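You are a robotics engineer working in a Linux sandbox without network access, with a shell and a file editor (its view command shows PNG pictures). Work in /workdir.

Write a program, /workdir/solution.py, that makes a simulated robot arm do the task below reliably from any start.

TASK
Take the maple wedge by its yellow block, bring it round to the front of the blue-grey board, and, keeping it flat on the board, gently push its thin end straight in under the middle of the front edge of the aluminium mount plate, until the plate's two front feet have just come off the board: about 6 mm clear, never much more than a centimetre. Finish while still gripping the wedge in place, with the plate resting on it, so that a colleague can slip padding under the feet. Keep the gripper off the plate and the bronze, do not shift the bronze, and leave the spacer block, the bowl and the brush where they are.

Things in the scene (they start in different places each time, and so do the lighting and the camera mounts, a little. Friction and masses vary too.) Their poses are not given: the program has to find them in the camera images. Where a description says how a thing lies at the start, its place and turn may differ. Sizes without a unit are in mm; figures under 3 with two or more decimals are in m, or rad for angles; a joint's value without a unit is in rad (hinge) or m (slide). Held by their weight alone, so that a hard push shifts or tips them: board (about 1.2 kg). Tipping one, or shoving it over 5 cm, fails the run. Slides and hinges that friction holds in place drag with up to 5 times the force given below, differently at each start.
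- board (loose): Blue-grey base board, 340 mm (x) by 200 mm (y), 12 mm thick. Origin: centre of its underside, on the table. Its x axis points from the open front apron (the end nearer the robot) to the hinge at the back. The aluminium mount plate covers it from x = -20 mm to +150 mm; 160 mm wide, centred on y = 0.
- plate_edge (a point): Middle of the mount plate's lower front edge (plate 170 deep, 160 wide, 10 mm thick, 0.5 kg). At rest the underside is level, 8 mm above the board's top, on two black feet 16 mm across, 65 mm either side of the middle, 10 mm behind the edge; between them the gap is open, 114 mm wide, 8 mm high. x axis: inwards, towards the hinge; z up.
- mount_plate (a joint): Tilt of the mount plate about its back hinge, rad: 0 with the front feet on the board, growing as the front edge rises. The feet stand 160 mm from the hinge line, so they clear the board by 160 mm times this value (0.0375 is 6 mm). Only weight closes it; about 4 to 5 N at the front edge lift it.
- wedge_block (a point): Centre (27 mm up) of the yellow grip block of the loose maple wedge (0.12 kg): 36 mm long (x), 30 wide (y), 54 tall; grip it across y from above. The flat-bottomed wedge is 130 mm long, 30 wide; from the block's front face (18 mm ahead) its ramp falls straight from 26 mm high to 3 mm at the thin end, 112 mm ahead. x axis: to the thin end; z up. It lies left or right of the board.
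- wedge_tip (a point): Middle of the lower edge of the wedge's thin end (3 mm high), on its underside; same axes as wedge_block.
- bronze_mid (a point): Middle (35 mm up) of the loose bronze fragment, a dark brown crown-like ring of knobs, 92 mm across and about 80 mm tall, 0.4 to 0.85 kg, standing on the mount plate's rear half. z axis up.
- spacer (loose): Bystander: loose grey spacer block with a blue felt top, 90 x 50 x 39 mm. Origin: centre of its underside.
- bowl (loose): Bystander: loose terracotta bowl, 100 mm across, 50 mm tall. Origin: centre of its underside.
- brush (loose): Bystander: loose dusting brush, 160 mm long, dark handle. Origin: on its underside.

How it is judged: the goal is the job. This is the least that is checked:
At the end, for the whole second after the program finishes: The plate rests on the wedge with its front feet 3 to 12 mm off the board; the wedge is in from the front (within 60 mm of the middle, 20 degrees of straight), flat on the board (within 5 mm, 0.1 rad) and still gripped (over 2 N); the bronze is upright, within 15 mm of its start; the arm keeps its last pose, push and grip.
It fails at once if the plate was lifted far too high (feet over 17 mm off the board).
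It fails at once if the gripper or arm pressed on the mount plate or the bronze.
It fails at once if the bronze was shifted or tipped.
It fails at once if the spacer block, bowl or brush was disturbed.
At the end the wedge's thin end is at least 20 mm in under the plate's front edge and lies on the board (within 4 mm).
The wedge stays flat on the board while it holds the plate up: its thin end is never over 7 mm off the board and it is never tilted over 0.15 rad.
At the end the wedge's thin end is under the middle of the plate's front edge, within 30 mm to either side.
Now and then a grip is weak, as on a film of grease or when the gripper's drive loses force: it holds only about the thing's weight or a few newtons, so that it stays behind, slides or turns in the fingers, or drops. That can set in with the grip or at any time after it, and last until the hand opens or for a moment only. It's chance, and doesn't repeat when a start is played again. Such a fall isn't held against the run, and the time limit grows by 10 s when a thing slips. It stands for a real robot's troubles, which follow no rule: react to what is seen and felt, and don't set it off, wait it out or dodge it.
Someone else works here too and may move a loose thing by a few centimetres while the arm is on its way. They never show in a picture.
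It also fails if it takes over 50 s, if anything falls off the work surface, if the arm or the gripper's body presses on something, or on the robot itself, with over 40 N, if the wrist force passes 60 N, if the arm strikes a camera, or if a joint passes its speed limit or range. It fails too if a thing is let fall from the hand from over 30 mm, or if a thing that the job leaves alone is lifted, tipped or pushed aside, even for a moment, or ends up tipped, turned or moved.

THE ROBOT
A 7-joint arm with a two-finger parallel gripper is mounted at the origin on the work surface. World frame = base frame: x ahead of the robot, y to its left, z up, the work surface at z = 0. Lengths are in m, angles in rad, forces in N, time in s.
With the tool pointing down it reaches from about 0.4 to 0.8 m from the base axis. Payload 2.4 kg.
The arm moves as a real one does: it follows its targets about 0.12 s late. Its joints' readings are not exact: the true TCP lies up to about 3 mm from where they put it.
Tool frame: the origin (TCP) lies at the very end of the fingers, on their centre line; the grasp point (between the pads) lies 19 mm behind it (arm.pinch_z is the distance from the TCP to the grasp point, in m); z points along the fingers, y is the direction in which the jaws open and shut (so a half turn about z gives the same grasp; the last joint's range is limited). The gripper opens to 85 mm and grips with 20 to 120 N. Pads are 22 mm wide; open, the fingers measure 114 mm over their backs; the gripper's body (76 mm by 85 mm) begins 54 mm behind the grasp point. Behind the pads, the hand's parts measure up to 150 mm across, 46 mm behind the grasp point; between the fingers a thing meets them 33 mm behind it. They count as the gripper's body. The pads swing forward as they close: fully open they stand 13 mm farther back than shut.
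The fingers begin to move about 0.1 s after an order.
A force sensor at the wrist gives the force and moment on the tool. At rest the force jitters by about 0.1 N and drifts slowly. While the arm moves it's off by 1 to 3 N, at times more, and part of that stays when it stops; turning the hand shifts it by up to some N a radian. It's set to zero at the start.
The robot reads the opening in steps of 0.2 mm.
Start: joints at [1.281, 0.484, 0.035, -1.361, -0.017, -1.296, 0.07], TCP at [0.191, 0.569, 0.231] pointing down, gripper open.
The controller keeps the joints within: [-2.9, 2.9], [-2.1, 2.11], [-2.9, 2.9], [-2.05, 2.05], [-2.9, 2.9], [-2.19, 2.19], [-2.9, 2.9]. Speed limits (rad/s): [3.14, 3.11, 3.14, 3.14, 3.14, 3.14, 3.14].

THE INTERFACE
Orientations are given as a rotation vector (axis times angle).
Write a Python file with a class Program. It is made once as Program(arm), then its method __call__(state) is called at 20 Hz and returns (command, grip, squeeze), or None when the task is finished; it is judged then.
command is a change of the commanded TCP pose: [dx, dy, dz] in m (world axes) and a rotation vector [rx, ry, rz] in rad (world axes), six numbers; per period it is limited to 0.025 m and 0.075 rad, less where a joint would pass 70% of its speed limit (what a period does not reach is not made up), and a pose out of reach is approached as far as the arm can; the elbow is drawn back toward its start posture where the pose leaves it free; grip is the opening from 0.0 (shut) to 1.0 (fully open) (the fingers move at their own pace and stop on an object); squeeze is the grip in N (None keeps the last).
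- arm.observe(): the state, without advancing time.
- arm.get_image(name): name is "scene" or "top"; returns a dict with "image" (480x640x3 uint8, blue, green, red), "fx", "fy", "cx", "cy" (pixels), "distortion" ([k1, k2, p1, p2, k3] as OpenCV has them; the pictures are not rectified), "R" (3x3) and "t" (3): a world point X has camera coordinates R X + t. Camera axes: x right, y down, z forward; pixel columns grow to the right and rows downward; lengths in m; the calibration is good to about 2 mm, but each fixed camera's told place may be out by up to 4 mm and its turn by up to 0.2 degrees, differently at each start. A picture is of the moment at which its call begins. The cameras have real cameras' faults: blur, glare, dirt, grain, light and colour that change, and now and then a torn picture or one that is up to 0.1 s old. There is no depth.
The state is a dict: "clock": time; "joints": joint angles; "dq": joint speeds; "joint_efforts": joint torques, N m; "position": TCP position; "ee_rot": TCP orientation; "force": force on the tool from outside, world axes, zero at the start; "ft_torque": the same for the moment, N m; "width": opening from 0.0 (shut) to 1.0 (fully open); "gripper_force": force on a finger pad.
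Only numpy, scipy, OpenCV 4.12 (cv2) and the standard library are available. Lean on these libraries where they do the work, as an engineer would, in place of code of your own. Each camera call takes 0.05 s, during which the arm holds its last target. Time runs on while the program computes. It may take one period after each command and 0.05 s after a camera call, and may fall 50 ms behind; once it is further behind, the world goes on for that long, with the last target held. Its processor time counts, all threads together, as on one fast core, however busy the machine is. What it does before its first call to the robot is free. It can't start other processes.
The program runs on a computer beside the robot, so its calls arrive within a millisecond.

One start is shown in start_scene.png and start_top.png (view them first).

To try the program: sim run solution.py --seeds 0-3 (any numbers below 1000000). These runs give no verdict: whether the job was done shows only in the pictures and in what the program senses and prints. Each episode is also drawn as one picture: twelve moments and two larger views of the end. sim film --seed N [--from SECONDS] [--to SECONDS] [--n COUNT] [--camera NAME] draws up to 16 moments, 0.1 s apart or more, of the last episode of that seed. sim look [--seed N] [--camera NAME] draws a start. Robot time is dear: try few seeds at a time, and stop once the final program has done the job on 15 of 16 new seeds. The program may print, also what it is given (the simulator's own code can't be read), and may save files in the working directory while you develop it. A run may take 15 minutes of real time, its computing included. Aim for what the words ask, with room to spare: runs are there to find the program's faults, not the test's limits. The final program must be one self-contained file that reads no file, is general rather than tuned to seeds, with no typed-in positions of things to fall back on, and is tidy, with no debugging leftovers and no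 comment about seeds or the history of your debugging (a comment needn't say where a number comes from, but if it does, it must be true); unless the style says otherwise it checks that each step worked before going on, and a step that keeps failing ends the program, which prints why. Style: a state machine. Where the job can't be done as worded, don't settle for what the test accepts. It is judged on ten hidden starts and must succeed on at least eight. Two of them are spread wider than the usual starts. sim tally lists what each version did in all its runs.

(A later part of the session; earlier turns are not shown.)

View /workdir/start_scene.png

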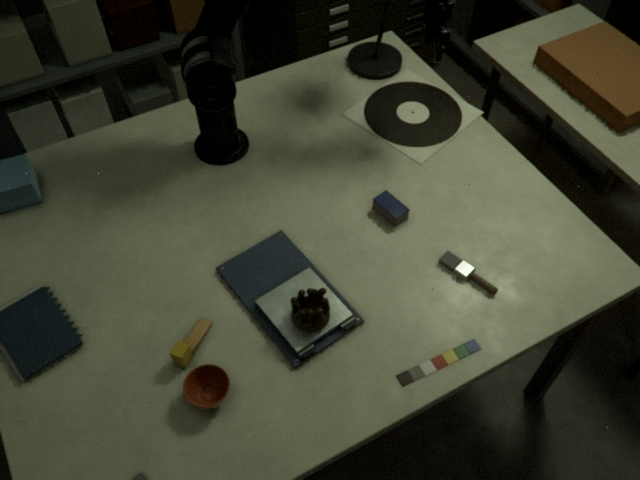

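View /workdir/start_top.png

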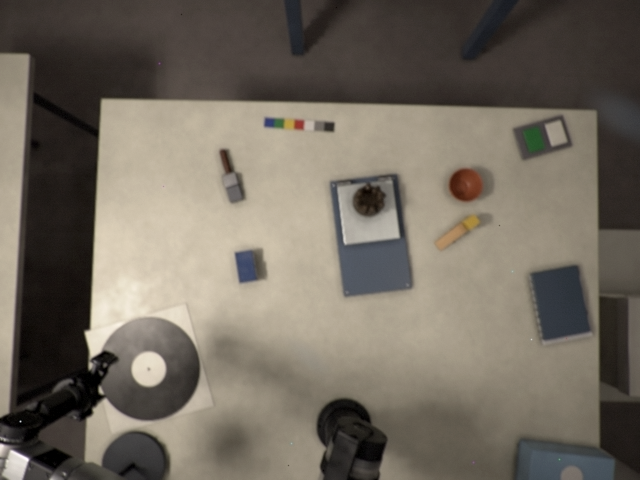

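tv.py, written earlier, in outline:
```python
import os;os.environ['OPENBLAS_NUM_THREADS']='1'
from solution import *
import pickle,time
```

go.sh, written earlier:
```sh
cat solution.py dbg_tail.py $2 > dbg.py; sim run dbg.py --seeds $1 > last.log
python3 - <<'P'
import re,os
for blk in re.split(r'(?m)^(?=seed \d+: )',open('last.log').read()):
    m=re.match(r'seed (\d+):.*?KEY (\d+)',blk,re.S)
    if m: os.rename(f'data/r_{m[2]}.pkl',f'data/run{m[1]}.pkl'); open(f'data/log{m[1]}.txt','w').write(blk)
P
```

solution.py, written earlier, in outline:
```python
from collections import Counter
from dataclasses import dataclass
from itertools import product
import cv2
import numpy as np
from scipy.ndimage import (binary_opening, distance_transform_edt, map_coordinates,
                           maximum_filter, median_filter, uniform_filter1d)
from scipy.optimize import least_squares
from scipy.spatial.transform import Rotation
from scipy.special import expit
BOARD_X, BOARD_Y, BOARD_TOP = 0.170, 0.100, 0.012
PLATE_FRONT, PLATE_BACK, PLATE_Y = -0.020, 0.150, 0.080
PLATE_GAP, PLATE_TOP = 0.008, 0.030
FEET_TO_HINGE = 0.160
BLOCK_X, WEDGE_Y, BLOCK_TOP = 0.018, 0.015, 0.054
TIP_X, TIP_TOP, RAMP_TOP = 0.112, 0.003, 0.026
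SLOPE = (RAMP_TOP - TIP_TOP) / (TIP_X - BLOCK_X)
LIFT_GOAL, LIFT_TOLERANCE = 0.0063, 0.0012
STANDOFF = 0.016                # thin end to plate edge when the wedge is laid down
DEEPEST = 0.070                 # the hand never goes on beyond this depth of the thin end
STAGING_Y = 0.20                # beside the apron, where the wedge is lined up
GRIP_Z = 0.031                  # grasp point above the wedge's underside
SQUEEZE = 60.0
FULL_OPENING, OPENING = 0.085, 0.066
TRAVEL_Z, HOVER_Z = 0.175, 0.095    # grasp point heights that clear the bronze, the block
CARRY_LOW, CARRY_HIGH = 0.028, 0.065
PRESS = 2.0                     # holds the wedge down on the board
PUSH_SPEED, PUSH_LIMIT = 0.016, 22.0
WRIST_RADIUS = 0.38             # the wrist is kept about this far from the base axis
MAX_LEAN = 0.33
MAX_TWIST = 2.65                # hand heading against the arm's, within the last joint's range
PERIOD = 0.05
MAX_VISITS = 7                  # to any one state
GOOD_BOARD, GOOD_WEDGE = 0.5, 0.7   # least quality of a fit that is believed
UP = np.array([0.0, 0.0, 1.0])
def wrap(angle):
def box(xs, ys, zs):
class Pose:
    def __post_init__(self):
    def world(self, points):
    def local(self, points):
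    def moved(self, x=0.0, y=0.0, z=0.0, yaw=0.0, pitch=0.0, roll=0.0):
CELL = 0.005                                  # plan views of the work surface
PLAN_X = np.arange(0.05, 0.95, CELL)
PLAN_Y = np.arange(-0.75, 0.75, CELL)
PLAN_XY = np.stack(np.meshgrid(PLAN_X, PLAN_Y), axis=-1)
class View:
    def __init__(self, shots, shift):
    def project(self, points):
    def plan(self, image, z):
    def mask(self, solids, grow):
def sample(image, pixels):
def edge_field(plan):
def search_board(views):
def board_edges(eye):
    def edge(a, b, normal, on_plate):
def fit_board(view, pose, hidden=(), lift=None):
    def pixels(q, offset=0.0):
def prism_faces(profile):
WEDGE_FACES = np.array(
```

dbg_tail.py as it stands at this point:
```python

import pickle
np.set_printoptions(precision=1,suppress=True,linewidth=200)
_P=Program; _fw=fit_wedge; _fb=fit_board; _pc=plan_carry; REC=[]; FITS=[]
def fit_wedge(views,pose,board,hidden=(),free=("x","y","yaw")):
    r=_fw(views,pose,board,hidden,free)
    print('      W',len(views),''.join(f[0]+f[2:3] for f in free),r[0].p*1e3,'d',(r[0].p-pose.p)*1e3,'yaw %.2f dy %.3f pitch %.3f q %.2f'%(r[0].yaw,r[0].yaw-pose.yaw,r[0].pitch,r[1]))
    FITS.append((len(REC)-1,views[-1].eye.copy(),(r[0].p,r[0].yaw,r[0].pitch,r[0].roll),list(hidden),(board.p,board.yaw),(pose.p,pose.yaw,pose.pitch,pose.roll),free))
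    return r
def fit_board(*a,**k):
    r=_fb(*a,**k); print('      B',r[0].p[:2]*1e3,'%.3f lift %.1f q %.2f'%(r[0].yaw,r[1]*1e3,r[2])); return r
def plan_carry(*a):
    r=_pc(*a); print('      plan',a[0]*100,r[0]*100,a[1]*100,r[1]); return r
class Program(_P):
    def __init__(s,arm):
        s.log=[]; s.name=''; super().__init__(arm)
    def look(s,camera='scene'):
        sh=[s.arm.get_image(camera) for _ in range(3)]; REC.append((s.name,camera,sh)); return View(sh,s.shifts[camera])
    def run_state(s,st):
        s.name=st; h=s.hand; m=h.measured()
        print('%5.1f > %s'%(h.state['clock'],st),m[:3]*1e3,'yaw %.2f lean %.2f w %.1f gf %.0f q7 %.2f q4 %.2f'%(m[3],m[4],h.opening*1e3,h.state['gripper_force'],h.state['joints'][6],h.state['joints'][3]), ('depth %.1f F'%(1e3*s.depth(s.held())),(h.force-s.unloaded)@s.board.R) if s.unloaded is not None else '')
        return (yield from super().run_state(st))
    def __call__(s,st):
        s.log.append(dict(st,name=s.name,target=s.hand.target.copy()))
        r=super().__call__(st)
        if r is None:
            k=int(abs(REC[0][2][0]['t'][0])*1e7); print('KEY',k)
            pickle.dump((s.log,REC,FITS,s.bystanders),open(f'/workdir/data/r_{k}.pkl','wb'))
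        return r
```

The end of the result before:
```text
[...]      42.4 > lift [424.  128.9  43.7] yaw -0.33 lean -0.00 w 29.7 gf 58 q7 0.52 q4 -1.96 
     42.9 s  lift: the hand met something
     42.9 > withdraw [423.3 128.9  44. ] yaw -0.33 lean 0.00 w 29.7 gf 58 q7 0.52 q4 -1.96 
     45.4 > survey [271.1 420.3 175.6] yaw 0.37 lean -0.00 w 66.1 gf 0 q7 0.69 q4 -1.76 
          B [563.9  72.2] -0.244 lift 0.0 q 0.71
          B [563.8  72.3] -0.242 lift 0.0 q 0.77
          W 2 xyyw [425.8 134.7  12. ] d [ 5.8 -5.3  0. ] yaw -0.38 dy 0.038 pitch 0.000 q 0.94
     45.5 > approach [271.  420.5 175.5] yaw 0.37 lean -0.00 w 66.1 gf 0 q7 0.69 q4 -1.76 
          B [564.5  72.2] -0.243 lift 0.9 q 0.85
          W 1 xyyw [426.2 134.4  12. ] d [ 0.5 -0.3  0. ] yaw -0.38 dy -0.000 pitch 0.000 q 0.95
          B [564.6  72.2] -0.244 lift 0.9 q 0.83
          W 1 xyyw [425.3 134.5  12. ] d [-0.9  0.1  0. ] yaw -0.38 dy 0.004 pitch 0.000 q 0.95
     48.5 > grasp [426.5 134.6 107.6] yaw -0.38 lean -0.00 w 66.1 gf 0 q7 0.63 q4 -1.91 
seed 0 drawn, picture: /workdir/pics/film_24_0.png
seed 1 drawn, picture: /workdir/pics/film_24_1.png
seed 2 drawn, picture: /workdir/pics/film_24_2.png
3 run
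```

```bash
cd /workdir; sed -i 's/        r=super().__call__(st)/        r=super().__call__(st) if st["clock"]<TMAX else None/; s/^import pickle$/import pickle; TMAX=49/' dbg_tail.py
echo "TMAX=11.0" > t11.py; bash go.sh 1 t11.py;  echo "TMAX=12.4" > t11.py; bash go.sh 2 t11.py
cat > show.py <<'E'
import sys
from tv import *
def tiles(s,sel=None):
    log,REC,FITS,by=pickle.load(open(f'data/run{s}.pkl','rb'));T=[]
    for i,eye,p,hid,b,p0,free in FITS:
        if sel and REC[i][0] not in sel: continue
        v=View(REC[i][2],np.zeros(3));v.eye=eye;w=Pose(*p)
        raw=crop(v,w.world([.04,0,.03]),45,[],S=380)
        v.image[v.mask(hid,1),1]+=.15
        im=crop(v,w.world([.04,0,.03]),45,wedge_solids(w),S=380);cv2.putText(im,f'{s} {REC[i][0]}',(5,15),0,.5,(0,0,255));T.append(np.vstack([raw,im]))
    return T
if __name__=='__main__':
    T=sum([tiles(s,sys.argv[1].split(',')) for s in sys.argv[2:]],[])[:15]
    while len(T)%5:T.append(T[0]*0)
    cv2.imwrite('v/s.png',np.vstack([np.hstack(T[i:i+5]) for i in range(0,len(T),5)]))
E
python3 show.py grasp,carry,line_up,verify 0 1 2
cat > fl.py <<'E'
import pickle,sys,numpy as np
np.set_printoptions(precision=1,suppress=True,linewidth=200)
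log=pickle.load(open(f'data/run{sys.argv[1]}.pkl','rb'))[0]
L=[l for l in log if float(sys.argv[2])<l['clock']<float(sys.argv[3])]
for l in L[::int(sys.argv[4])]: print('%.2f'%l['clock'],l['name'],l['target'][:3]*1e3,(l['position']+[0,0,.0187]-l['target'][:3])*1e3,'F',l['force']-L[0]['force'],'T',(l['ft_torque']-L[0]['ft_torque'])*100,'%.1f %.0f'%(l['width']*85,l['gripper_force']))
E
python3 fl.py 0 6.8 8.8 2; python3 fl.py 0 14.6 22 2
```

View /workdir/v/s.png

```text
6.83 grasp [ 456.6 -469.1   47.1] [0.1 0.4 9.2] F [0. 0. 0.] T [0. 0. 0.] 66.1 0
6.92 grasp [ 456.6 -469.1   40.4] [0.1 0.4 8.1] F [-0.8  0.3  0.4] T [0.2 0.1 0.8] 66.1 0
7.03 grasp [ 456.6 -469.1   35.5] [0.  0.5 6.1] F [-0.3 -0.1 -0.3] T [-0.9  0.7 -0.2] 66.1 0
7.12 grasp [ 456.6 -469.1   32.4] [0.  0.5 4.1] F [-0.6  0.4  0.2] T [-0.   0.5  0.3] 66.1 0
7.22 grasp [ 456.6 -469.1   31. ] [0.1 0.4 2.2] F [-0.3  0.3 -0.2] T [ 0.4 -0.4  0.3] 66.1 0
7.33 grasp [ 456.6 -469.1   31. ] [0.1 0.4 0.7] F [-0.1  0.2 -0.2] T [-0.5  0.  -0.5] 66.1 0
7.42 grasp [ 456.6 -469.1   31. ] [0.2 0.3 0.4] F [-0.3  0.1 -0.2] T [-0.6  0.   0.6] 66.1 0
7.53 grasp [ 456.6 -469.1   31. ] [0.1 0.4 0.1] F [-0.2  0.1 -0.1] T [-0.5 -0.4  0.3] 66.1 0
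7.62 grasp [ 456.6 -469.1   31. ] [ 0.   0.4 -0.1] F [-0.2  0.2 -0.4] T [-0.7 -0.5 -0.5] 60.1 0
7.72 grasp [ 456.6 -469.1   31. ] [-0.   0.5 -0.4] F [-0.2  0.2 -0.2] T [-0.9 -0.1 -0.1] 45.6 0
7.83 grasp [ 456.6 -469.1   31. ] [-0.   0.5 -0.5] F [0.5 0.3 0.8] T [16.5 12.3 -2.6] 30.5 1
7.92 grasp [ 456.6 -469.1   31. ] [ 0.1  0.4 -0.2] F [-0.3  0.5 -1.5] T [-0.4  2.5  0.4] 29.3 60
8.03 grasp [ 456.6 -469.1   31. ] [ 0.   0.5 -0.2] F [-0.2  0.1 -1.4] T [-1.8  1.3  0.1] 29.3 60
8.28 lift [ 456.6 -469.1   32.3] [ 0.2  0.3 -1. ] F [-0.1  0.2 -1.3] T [-1.9  2.1 -0.5] 29.3 60
8.38 lift [ 456.6 -469.1   35.4] [ 0.3  0.2 -3.1] F [-0.3 -0.2 -1.5] T [-2.6  1.8  0.5] 29.3 60
8.47 lift [ 456.6 -469.1   40.3] [-0.1  0.6 -5.3] F [-0.5 -0.  -1.3] T [-2.2  1.5 -0.4] 29.3 60
8.57 lift [ 456.6 -469.1   46.6] [-0.7  1.1 -7.2] F [-0.4  0.1 -2. ] T [-1.2  3.   0.7] 29.3 60
8.68 lift [ 456.6 -469.1   52.3] [-0.5  0.9 -6.8] F [-0.3 -0.1 -1.7] T [-2.   1.8  0.1] 29.3 60
8.78 lift [ 456.6 -469.1   56.3] [ 0.   0.4 -4.4] F [ 0.4  0.1 -1.2] T [-2.4  1.3 -0.2] 29.3 60
14.61 lay [415.1  -8.5  48.1] [0.3 0.5 1.6] F [0. 0. 0.] T [0. 0. 0.] 29.3 60
14.71 lay [415.1  -8.5  48. ] [0.2 0.4 0.6] F [ 0.   0.2 -0.1] T [ 0.3 -0.6  0.1] 29.3 60
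14.81 lay [415.1  -8.5  48. ] [0.2 0.3 0.4] F [ 0.1  0.3 -0. ] T [-0.  -1.3  0.1] 29.3 60
14.91 lay [415.1  -8.5  48. ] [0.2 0.3 0.4] F [-0.   0.2 -0. ] T [ 0.1 -0.9  0.6] 29.3 60
15.01 lay [415.1  -8.5  48. ] [0.2 0.3 0.4] F [-0.1  0.2 -0. ] T [-0.2 -0.6  0.2] 29.3 60
15.11 lay [415.1  -8.5  47.7] [0.2 0.3 0.6] F [ 0.1  0.2 -0.1] T [ 0.5 -0.9  0.2] 29.3 60
15.21 lay [415.1  -8.5  47.2] [0.3 0.3 1. ] F [-0.1  0.1  0.1] T [-0.1 -1.   0.1] 29.3 60
15.31 lay [415.1  -8.5  46.7] [0.2 0.4 1. ] F [-0.1  0.2 -0.1] T [-0.3 -1.2  1. ] 29.3 60
15.41 lay [415.1  -8.5  46.2] [0.2 0.4 1. ] F [0.  0.  0.2] T [ 0.4 -0.5  0.2] 29.3 60
15.51 lay [415.1  -8.5  45.7] [0.2 0.3 0.9] F [-0.1  0.1 -0. ] T [ 0.2 -0.1 -0.2] 29.3 60
15.61 lay [415.1  -8.5  45.2] [0.2 0.3 0.9] F [ 0.1  0.  -0. ] T [ 0.2 -0.7 -0. ] 29.3 60
15.71 lay [415.1  -8.5  44.7] [0.2 0.3 0.9] F [0.3 0.2 0.1] T [-0.  -1.2  0.2] 29.3 60
15.81 lay [415.1  -8.5  44.2] [0.2 0.3 0.9] F [0.1 0.1 0.1] T [ 0.2 -0.9  0.2] 29.3 60
15.91 lay [415.1  -8.5  43.7] [0.2 0.3 0.9] F [ 0.1  0.4 -0.1] T [ 0.6 -0.1  0.9] 29.3 60
16.01 lay [415.1  -8.5  43.2] [0.2 0.3 0.9] F [-0.   0.4  0.2] T [ 0.6 -0.9  0.1] 29.3 60
16.11 lay [415.1  -8.5  42.7] [0.2 0.3 0.9] F [0.  0.3 0.1] T [ 1.2 -0.5  0. ] 29.3 60
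16.21 lay [415.1  -8.5  42.2] [0.2 0.3 0.9] F [ 0.   0.2 -0. ] T [ 0.7 -0.9  0.9] 29.3 60
16.31 lay [415.1  -8.5  41.7] [0.2 0.3 0.9] F [-0.   0.1  0.1] T [ 0.4 -0.4  0.7] 29.3 60
16.41 push [415.3  -8.5  41.6] [0.  0.4 0.9] F [-1.7  1.2 11.7] T [26.7 28.9  0.1] 29.3 61
16.51 push [416.1  -8.8  42. ] [-0.7  0.6  0.5] F [-1.9  2.2 12.9] T [43.  34.   0.6] 29.3 61
16.61 push [417.4  -9.2  42.4] [-2.1  0.9  0.1] F [-2.4  2.  10.3] T [34.9 42.1  2. ] 29.3 61
16.71 push [419.   -9.6  42.7] [-2.7  0.9 -0.2] F [-1.3  0.9  4.5] T [11.8 20.2  1.7] 29.3 61
16.81 push [420.5 -10.1  42.7] [-2.5  1.  -0.2] F [-0.2  0.4  0.4] T [1.1 1.6 0.6] 29.3 61
16.91 push [422.  -10.5  42.6] [-2.2  1.  -0.1] F [ 0.2  0.1 -0. ] T [ 0.3 -1.  -0.1] 29.3 60
17.01 push [423.6 -11.   42.6] [-1.9  0.9  0.1] F [ 0.1 -0.1  0.1] T [ 0.  -1.1  0.6] 29.3 60
17.11 push [425.1 -11.5  42.5] [-1.8  0.9  0.2] F [-0.   0.3  0.5] T [ 0.6 -0.7  0.6] 29.3 60
17.21 push [426.6 -11.9  42.4] [-1.7  0.9  0.3] F [-0.   0.2 -0.1] T [0.4 0.1 0.5] 29.3 60
17.31 push [428.2 -12.4  42.4] [-1.6  0.9  0.4] F [-0.3  0.2 -0.1] T [ 0.5  0.1 -0.1] 29.3 60
17.41 push [429.7 -12.8  42.3] [-1.6  0.9  0.4] F [-0.   0.1 -0.2] T [-0.4 -0.9  0.3] 29.3 60
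17.51 push [431.2 -13.3  42.2] [-1.6  0.9  0.4] F [-0.1 -0.  -0.3] T [-0.8 -0.4  0.8] 29.3 60
17.61 push [432.8 -13.8  42.1] [-1.6  0.9  0.5] F [-0.5  0.5  0.8] T [3.  7.  0.9] 29.3 60
17.71 push [434.3 -14.2  42.1] [-1.6  0.9  0.5] F [-1.1  0.4  2. ] T [ 7.2 12.3  1. ] 29.3 60
17.81 push [435.8 -14.7  42.1] [-1.6  0.9  0.5] F [-1.   0.5  3. ] T [ 9.8 16.   1.8] 29.3 60
17.91 push [437.4 -15.1  42.1] [-1.6  0.9  0.4] F [-1.   0.8  3.2] T [10.  17.1  1.4] 29.3 60
18.01 push [438.9 -15.6  42.2] [-1.6  0.9  0.4] F [-1.   0.7  3.3] T [10.3 16.6  1.2] 29.3 60
18.11 push [440.4 -16.1  42.2] [-1.6  0.9  0.3] F [-0.8  0.6  3. ] T [ 9.6 15.6  1.3] 29.3 60
18.21 push [441.9 -16.5  42.2] [-1.6  0.9  0.3] F [-1.   0.4  2.3] T [ 7.9 14.2  1.4] 29.3 60
18.31 push [443.5 -17.   42.3] [-1.6  0.9  0.3] F [-0.6  0.2  2.3] T [ 7.  12.6  0.4] 29.3 60
18.41 push [445.  -17.4  42.3] [-1.6  0.8  0.3] F [-0.6  0.3  2.1] T [ 5.6 10.7  0.7] 29.3 60
18.51 push [446.5 -17.9  42.3] [-1.6  0.9  0.3] F [-0.5  0.4  1.7] T [5.1 8.7 0.6] 29.3 60
18.61 push [448.1 -18.4  42.3] [-1.6  0.8  0.3] F [-0.5  0.5  1.5] T [4.5 8.3 0.6] 29.3 60
18.71 push [449.6 -18.8  42.2] [-1.6  0.8  0.3] F [-0.4  0.5  1.5] T [4.4 8.8 0.9] 29.3 60
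18.81 push [451.1 -19.3  42.2] [-1.6  0.9  0.4] F [-0.4  0.8  1.8] T [5.9 9.5 1.1] 29.3 60
18.91 push [452.7 -19.7  42.2] [-1.6  0.8  0.4] F [-0.3  0.3  1.8] T [5.3 9.6 0.9] 29.3 60
19.01 push [454.2 -20.2  42.2] [-1.7  0.9  0.4] F [-1.6  0.5  3. ] T [13.5 28.6  1.6] 29.3 60
19.11 push [455.7 -20.7  42.3] [-2.7  1.1  0.3] F [-5.4  1.8  7.6] T [32.1 73.5  2.2] 29.3 61
19.21 push [457.3 -21.1  42.5] [-2.8  1.1  0.1] F [-4.8  1.6  4.8] T [25.2 62.8  1.2] 29.3 61
19.31 push [458.8 -21.6  42.6] [-2.5  1.1  0. ] F [-4.3  1.3  2.3] T [20.2 59.2  0.8] 29.3 61
19.41 push [460.3 -22.   42.6] [-2.2  1.   0.1] F [-3.9  1.2  0.9] T [19.9 57.8  0.7] 29.3 60
19.51 push [461.9 -22.5  42.5] [-2.   1.   0.1] F [-3.4  1.1  0.5] T [20.2 57.3  0.9] 29.3 60
19.61 push [463.4 -23.   42.5] [-1.9  0.9  0.2] F [-3.2  1.5 -0.2] T [20.8 58.1  0.7] 29.3 60
19.71 push [464.9 -23.4  42.4] [-1.8  0.9  0.3] F [-3.4  1.2  0.1] T [21.1 59.1  0.9] 29.3 60
19.81 push [466.5 -23.9  42.3] [-1.7  0.9  0.3] F [-3.4  1.2  0.1] T [21.6 59.8  1.6] 29.3 60
19.91 push [468.  -24.3  42.2] [-1.7  0.9  0.4] F [-3.6  1.2  0.8] T [23.3 62.7  0.6] 29.3 60
20.01 push [469.5 -24.8  42.2] [-1.6  0.9  0.4] F [-3.8  1.4  1.3] T [24.8 66.5  1. ] 29.3 60
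20.11 push [471.1 -25.3  42.2] [-1.6  0.9  0.5] F [-3.6  1.2  2. ] T [27.1 69.4  1.8] 29.3 60
20.21 push [472.6 -25.7  42.2] [-1.6  0.9  0.5] F [-4.1  1.5  2.6] T [27.9 71.7  0.9] 29.3 60
20.31 push [474.1 -26.2  42.2] [-1.6  0.9  0.4] F [-4.   1.6  2.6] T [28.  73.3  1.7] 29.3 60
20.41 push [475.7 -26.6  42.2] [-1.6  0.9  0.4] F [-4.1  1.5  2.9] T [27.9 73.4  1.3] 29.3 60
20.51 push [477.2 -27.1  42.3] [-1.6  0.9  0.4] F [-4.   1.3  2.7] T [28.  72.6  1. ] 29.3 60
20.61 push [478.7 -27.6  42.3] [-1.6  0.9  0.3] F [-3.7  1.5  2.5] T [28.3 71.8  1.7] 29.3 60
20.71 push [479.8 -27.9  42.3] [-1.1  0.7  0.3] F [-3.7  1.4  2.2] T [28.  71.1  1.6] 29.3 60
20.81 push [480.3 -28.   42.3] [-0.5  0.5  0.3] F [-4.1  1.4  2.7] T [28.8 71.4  1.7] 29.3 60
20.91 push [480.3 -28.   42.4] [-0.2  0.4  0.2] F [-6.3  3.  13.5] T [ 60.3 102.6   2.6] 29.3 62
21.01 push [480.3 -28.   42.8] [-0.   0.3 -0.2] F [-5.3  1.9  7.6] T [36.8 80.9  1.9] 29.3 61
21.11 verify [480.3 -28.   42.8] [ 0.3  0.3 -0.2] F [-3.9  0.9  1.8] T [15.6 59.8 -0.5] 29.3 60
21.51 verify [480.3 -28.   42.8] [0.7 0.3 0.2] F [ 0.1  0.6 -4.3] T [11.5 21.2  2.6] 29.3 60
```

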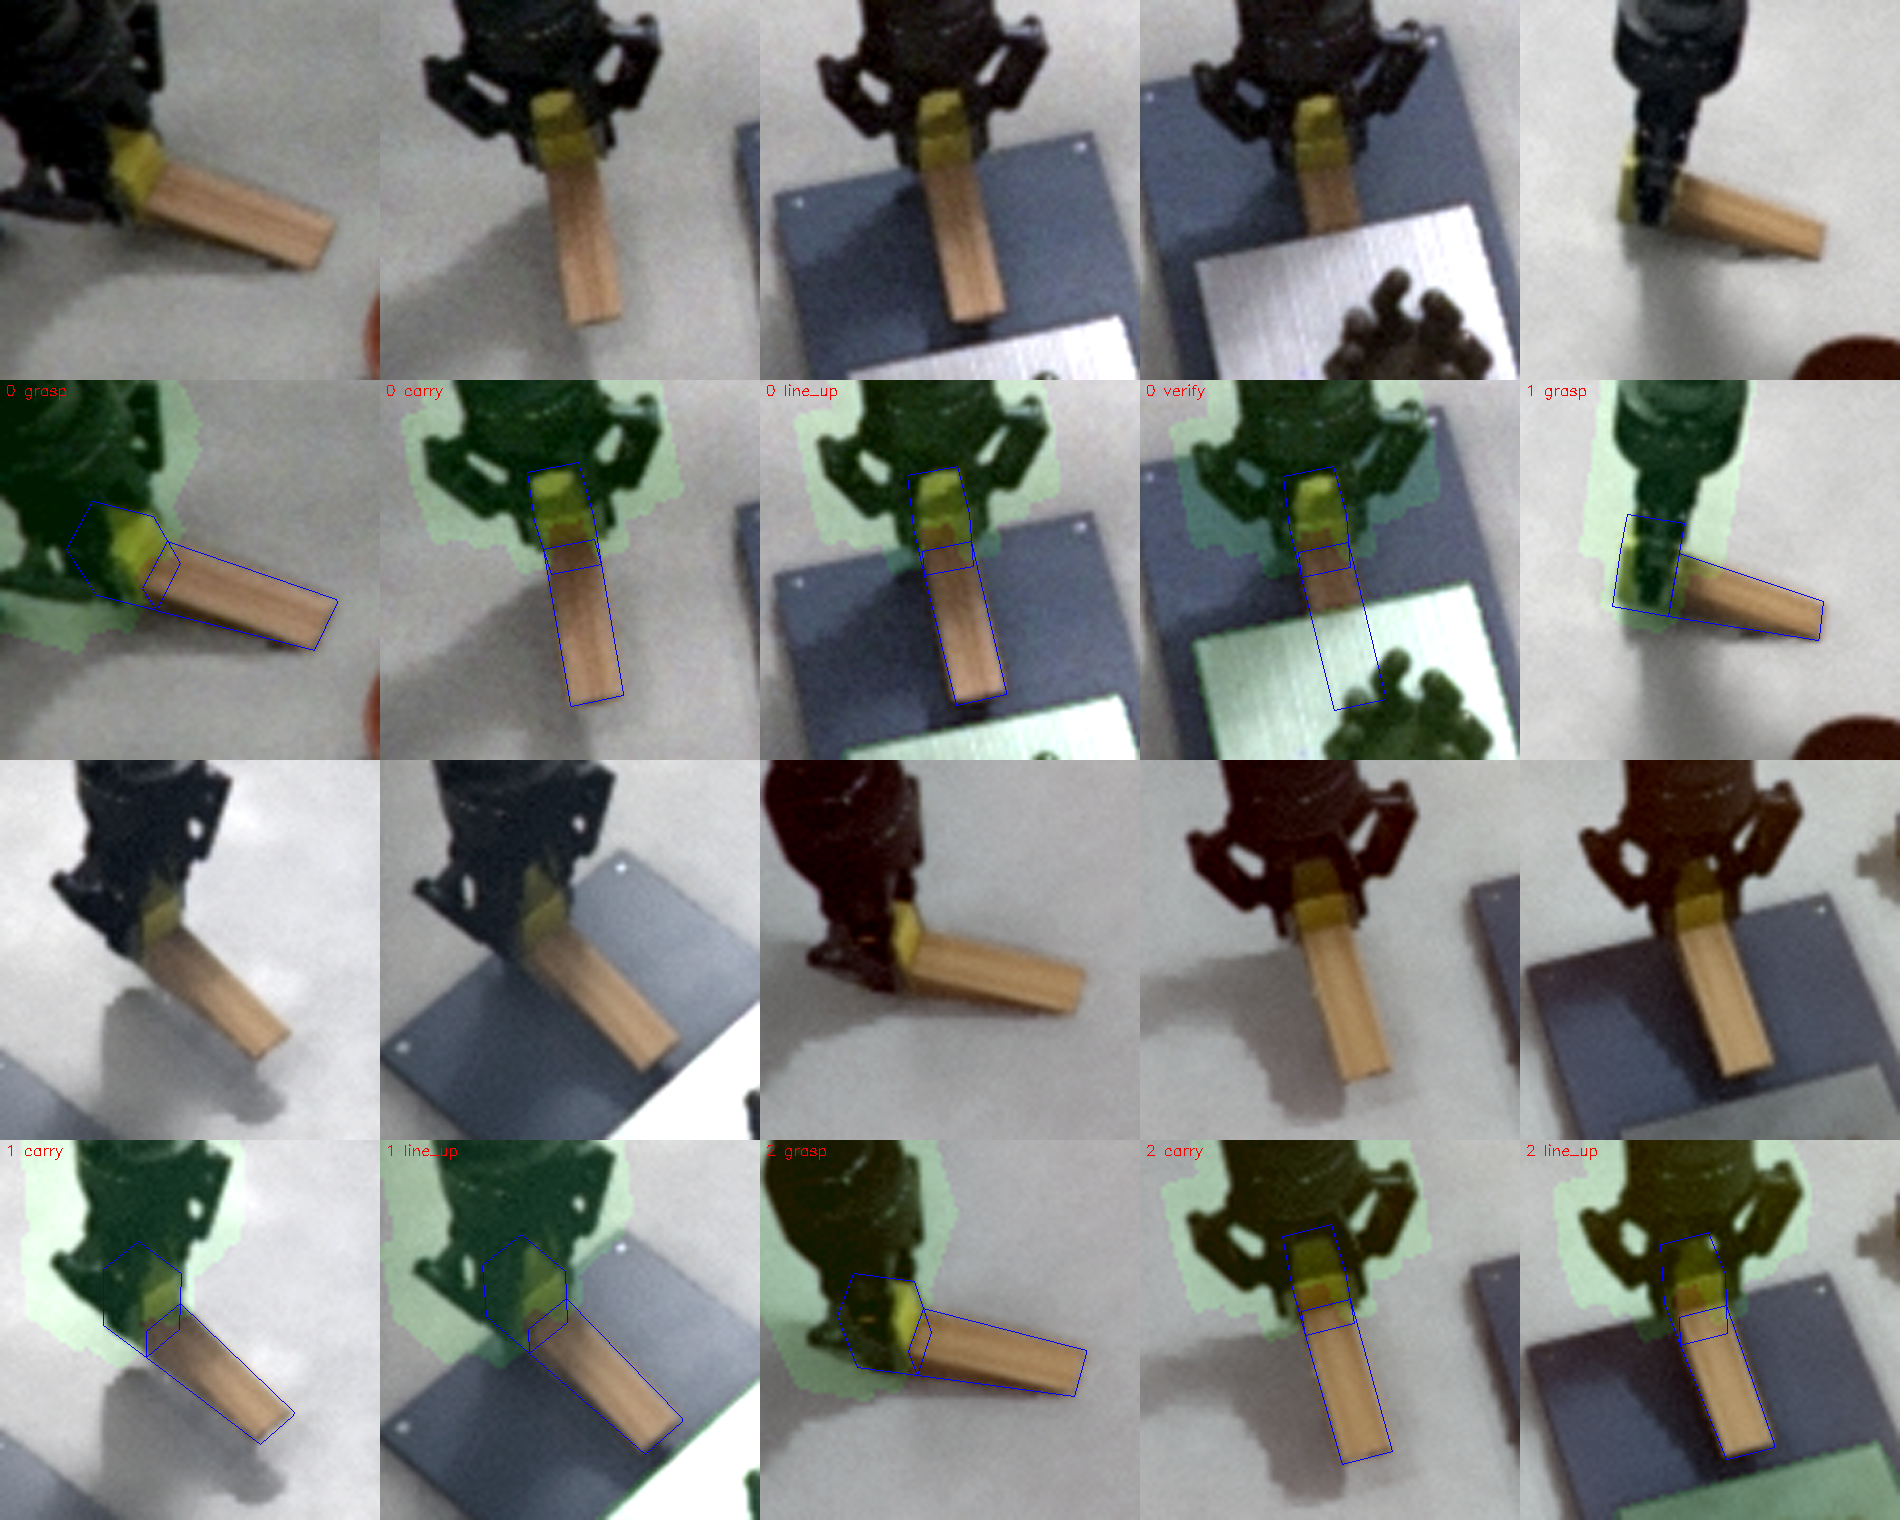

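```bash
cd /workdir; cat > be.py <<'E'
import solution as S,sys
from tv import *
T=[]
for s,st in[(0,'verify'),(0,'line_up'),(2,'line_up'),(1,'line_up'),(2,'survey'),(0,'survey')]:
    log,REC,FITS,by=pickle.load(open(f'data/run{s}.pkl','rb'))
    i,eye,p,hid,b,p0,free=[f for f in FITS if REC[f[0]][0]==st][0]
    b=Pose(*b)
    if st=='survey': v=View(REC[0][2],np.zeros(3)); b=fit_board(v,b)[0]
    else: v=View(REC[i][2],np.zeros(3));v.eye=eye
    pts=b.world(board_edges(b.local(v.eye))[0]); m=v.mask(hid[:-2],3); u=np.rint(v.project(pts)).astype(int)
    T.append(crop(v,b.p,80,[],pts[~m[u[:,1],u[:,0]]],S=640))
cv2.imwrite('v/s.png',np.vstack([np.hstack(T[:3]),np.hstack(T[3:])]))
E
python3 be.py
```

View /workdir/v/s.png

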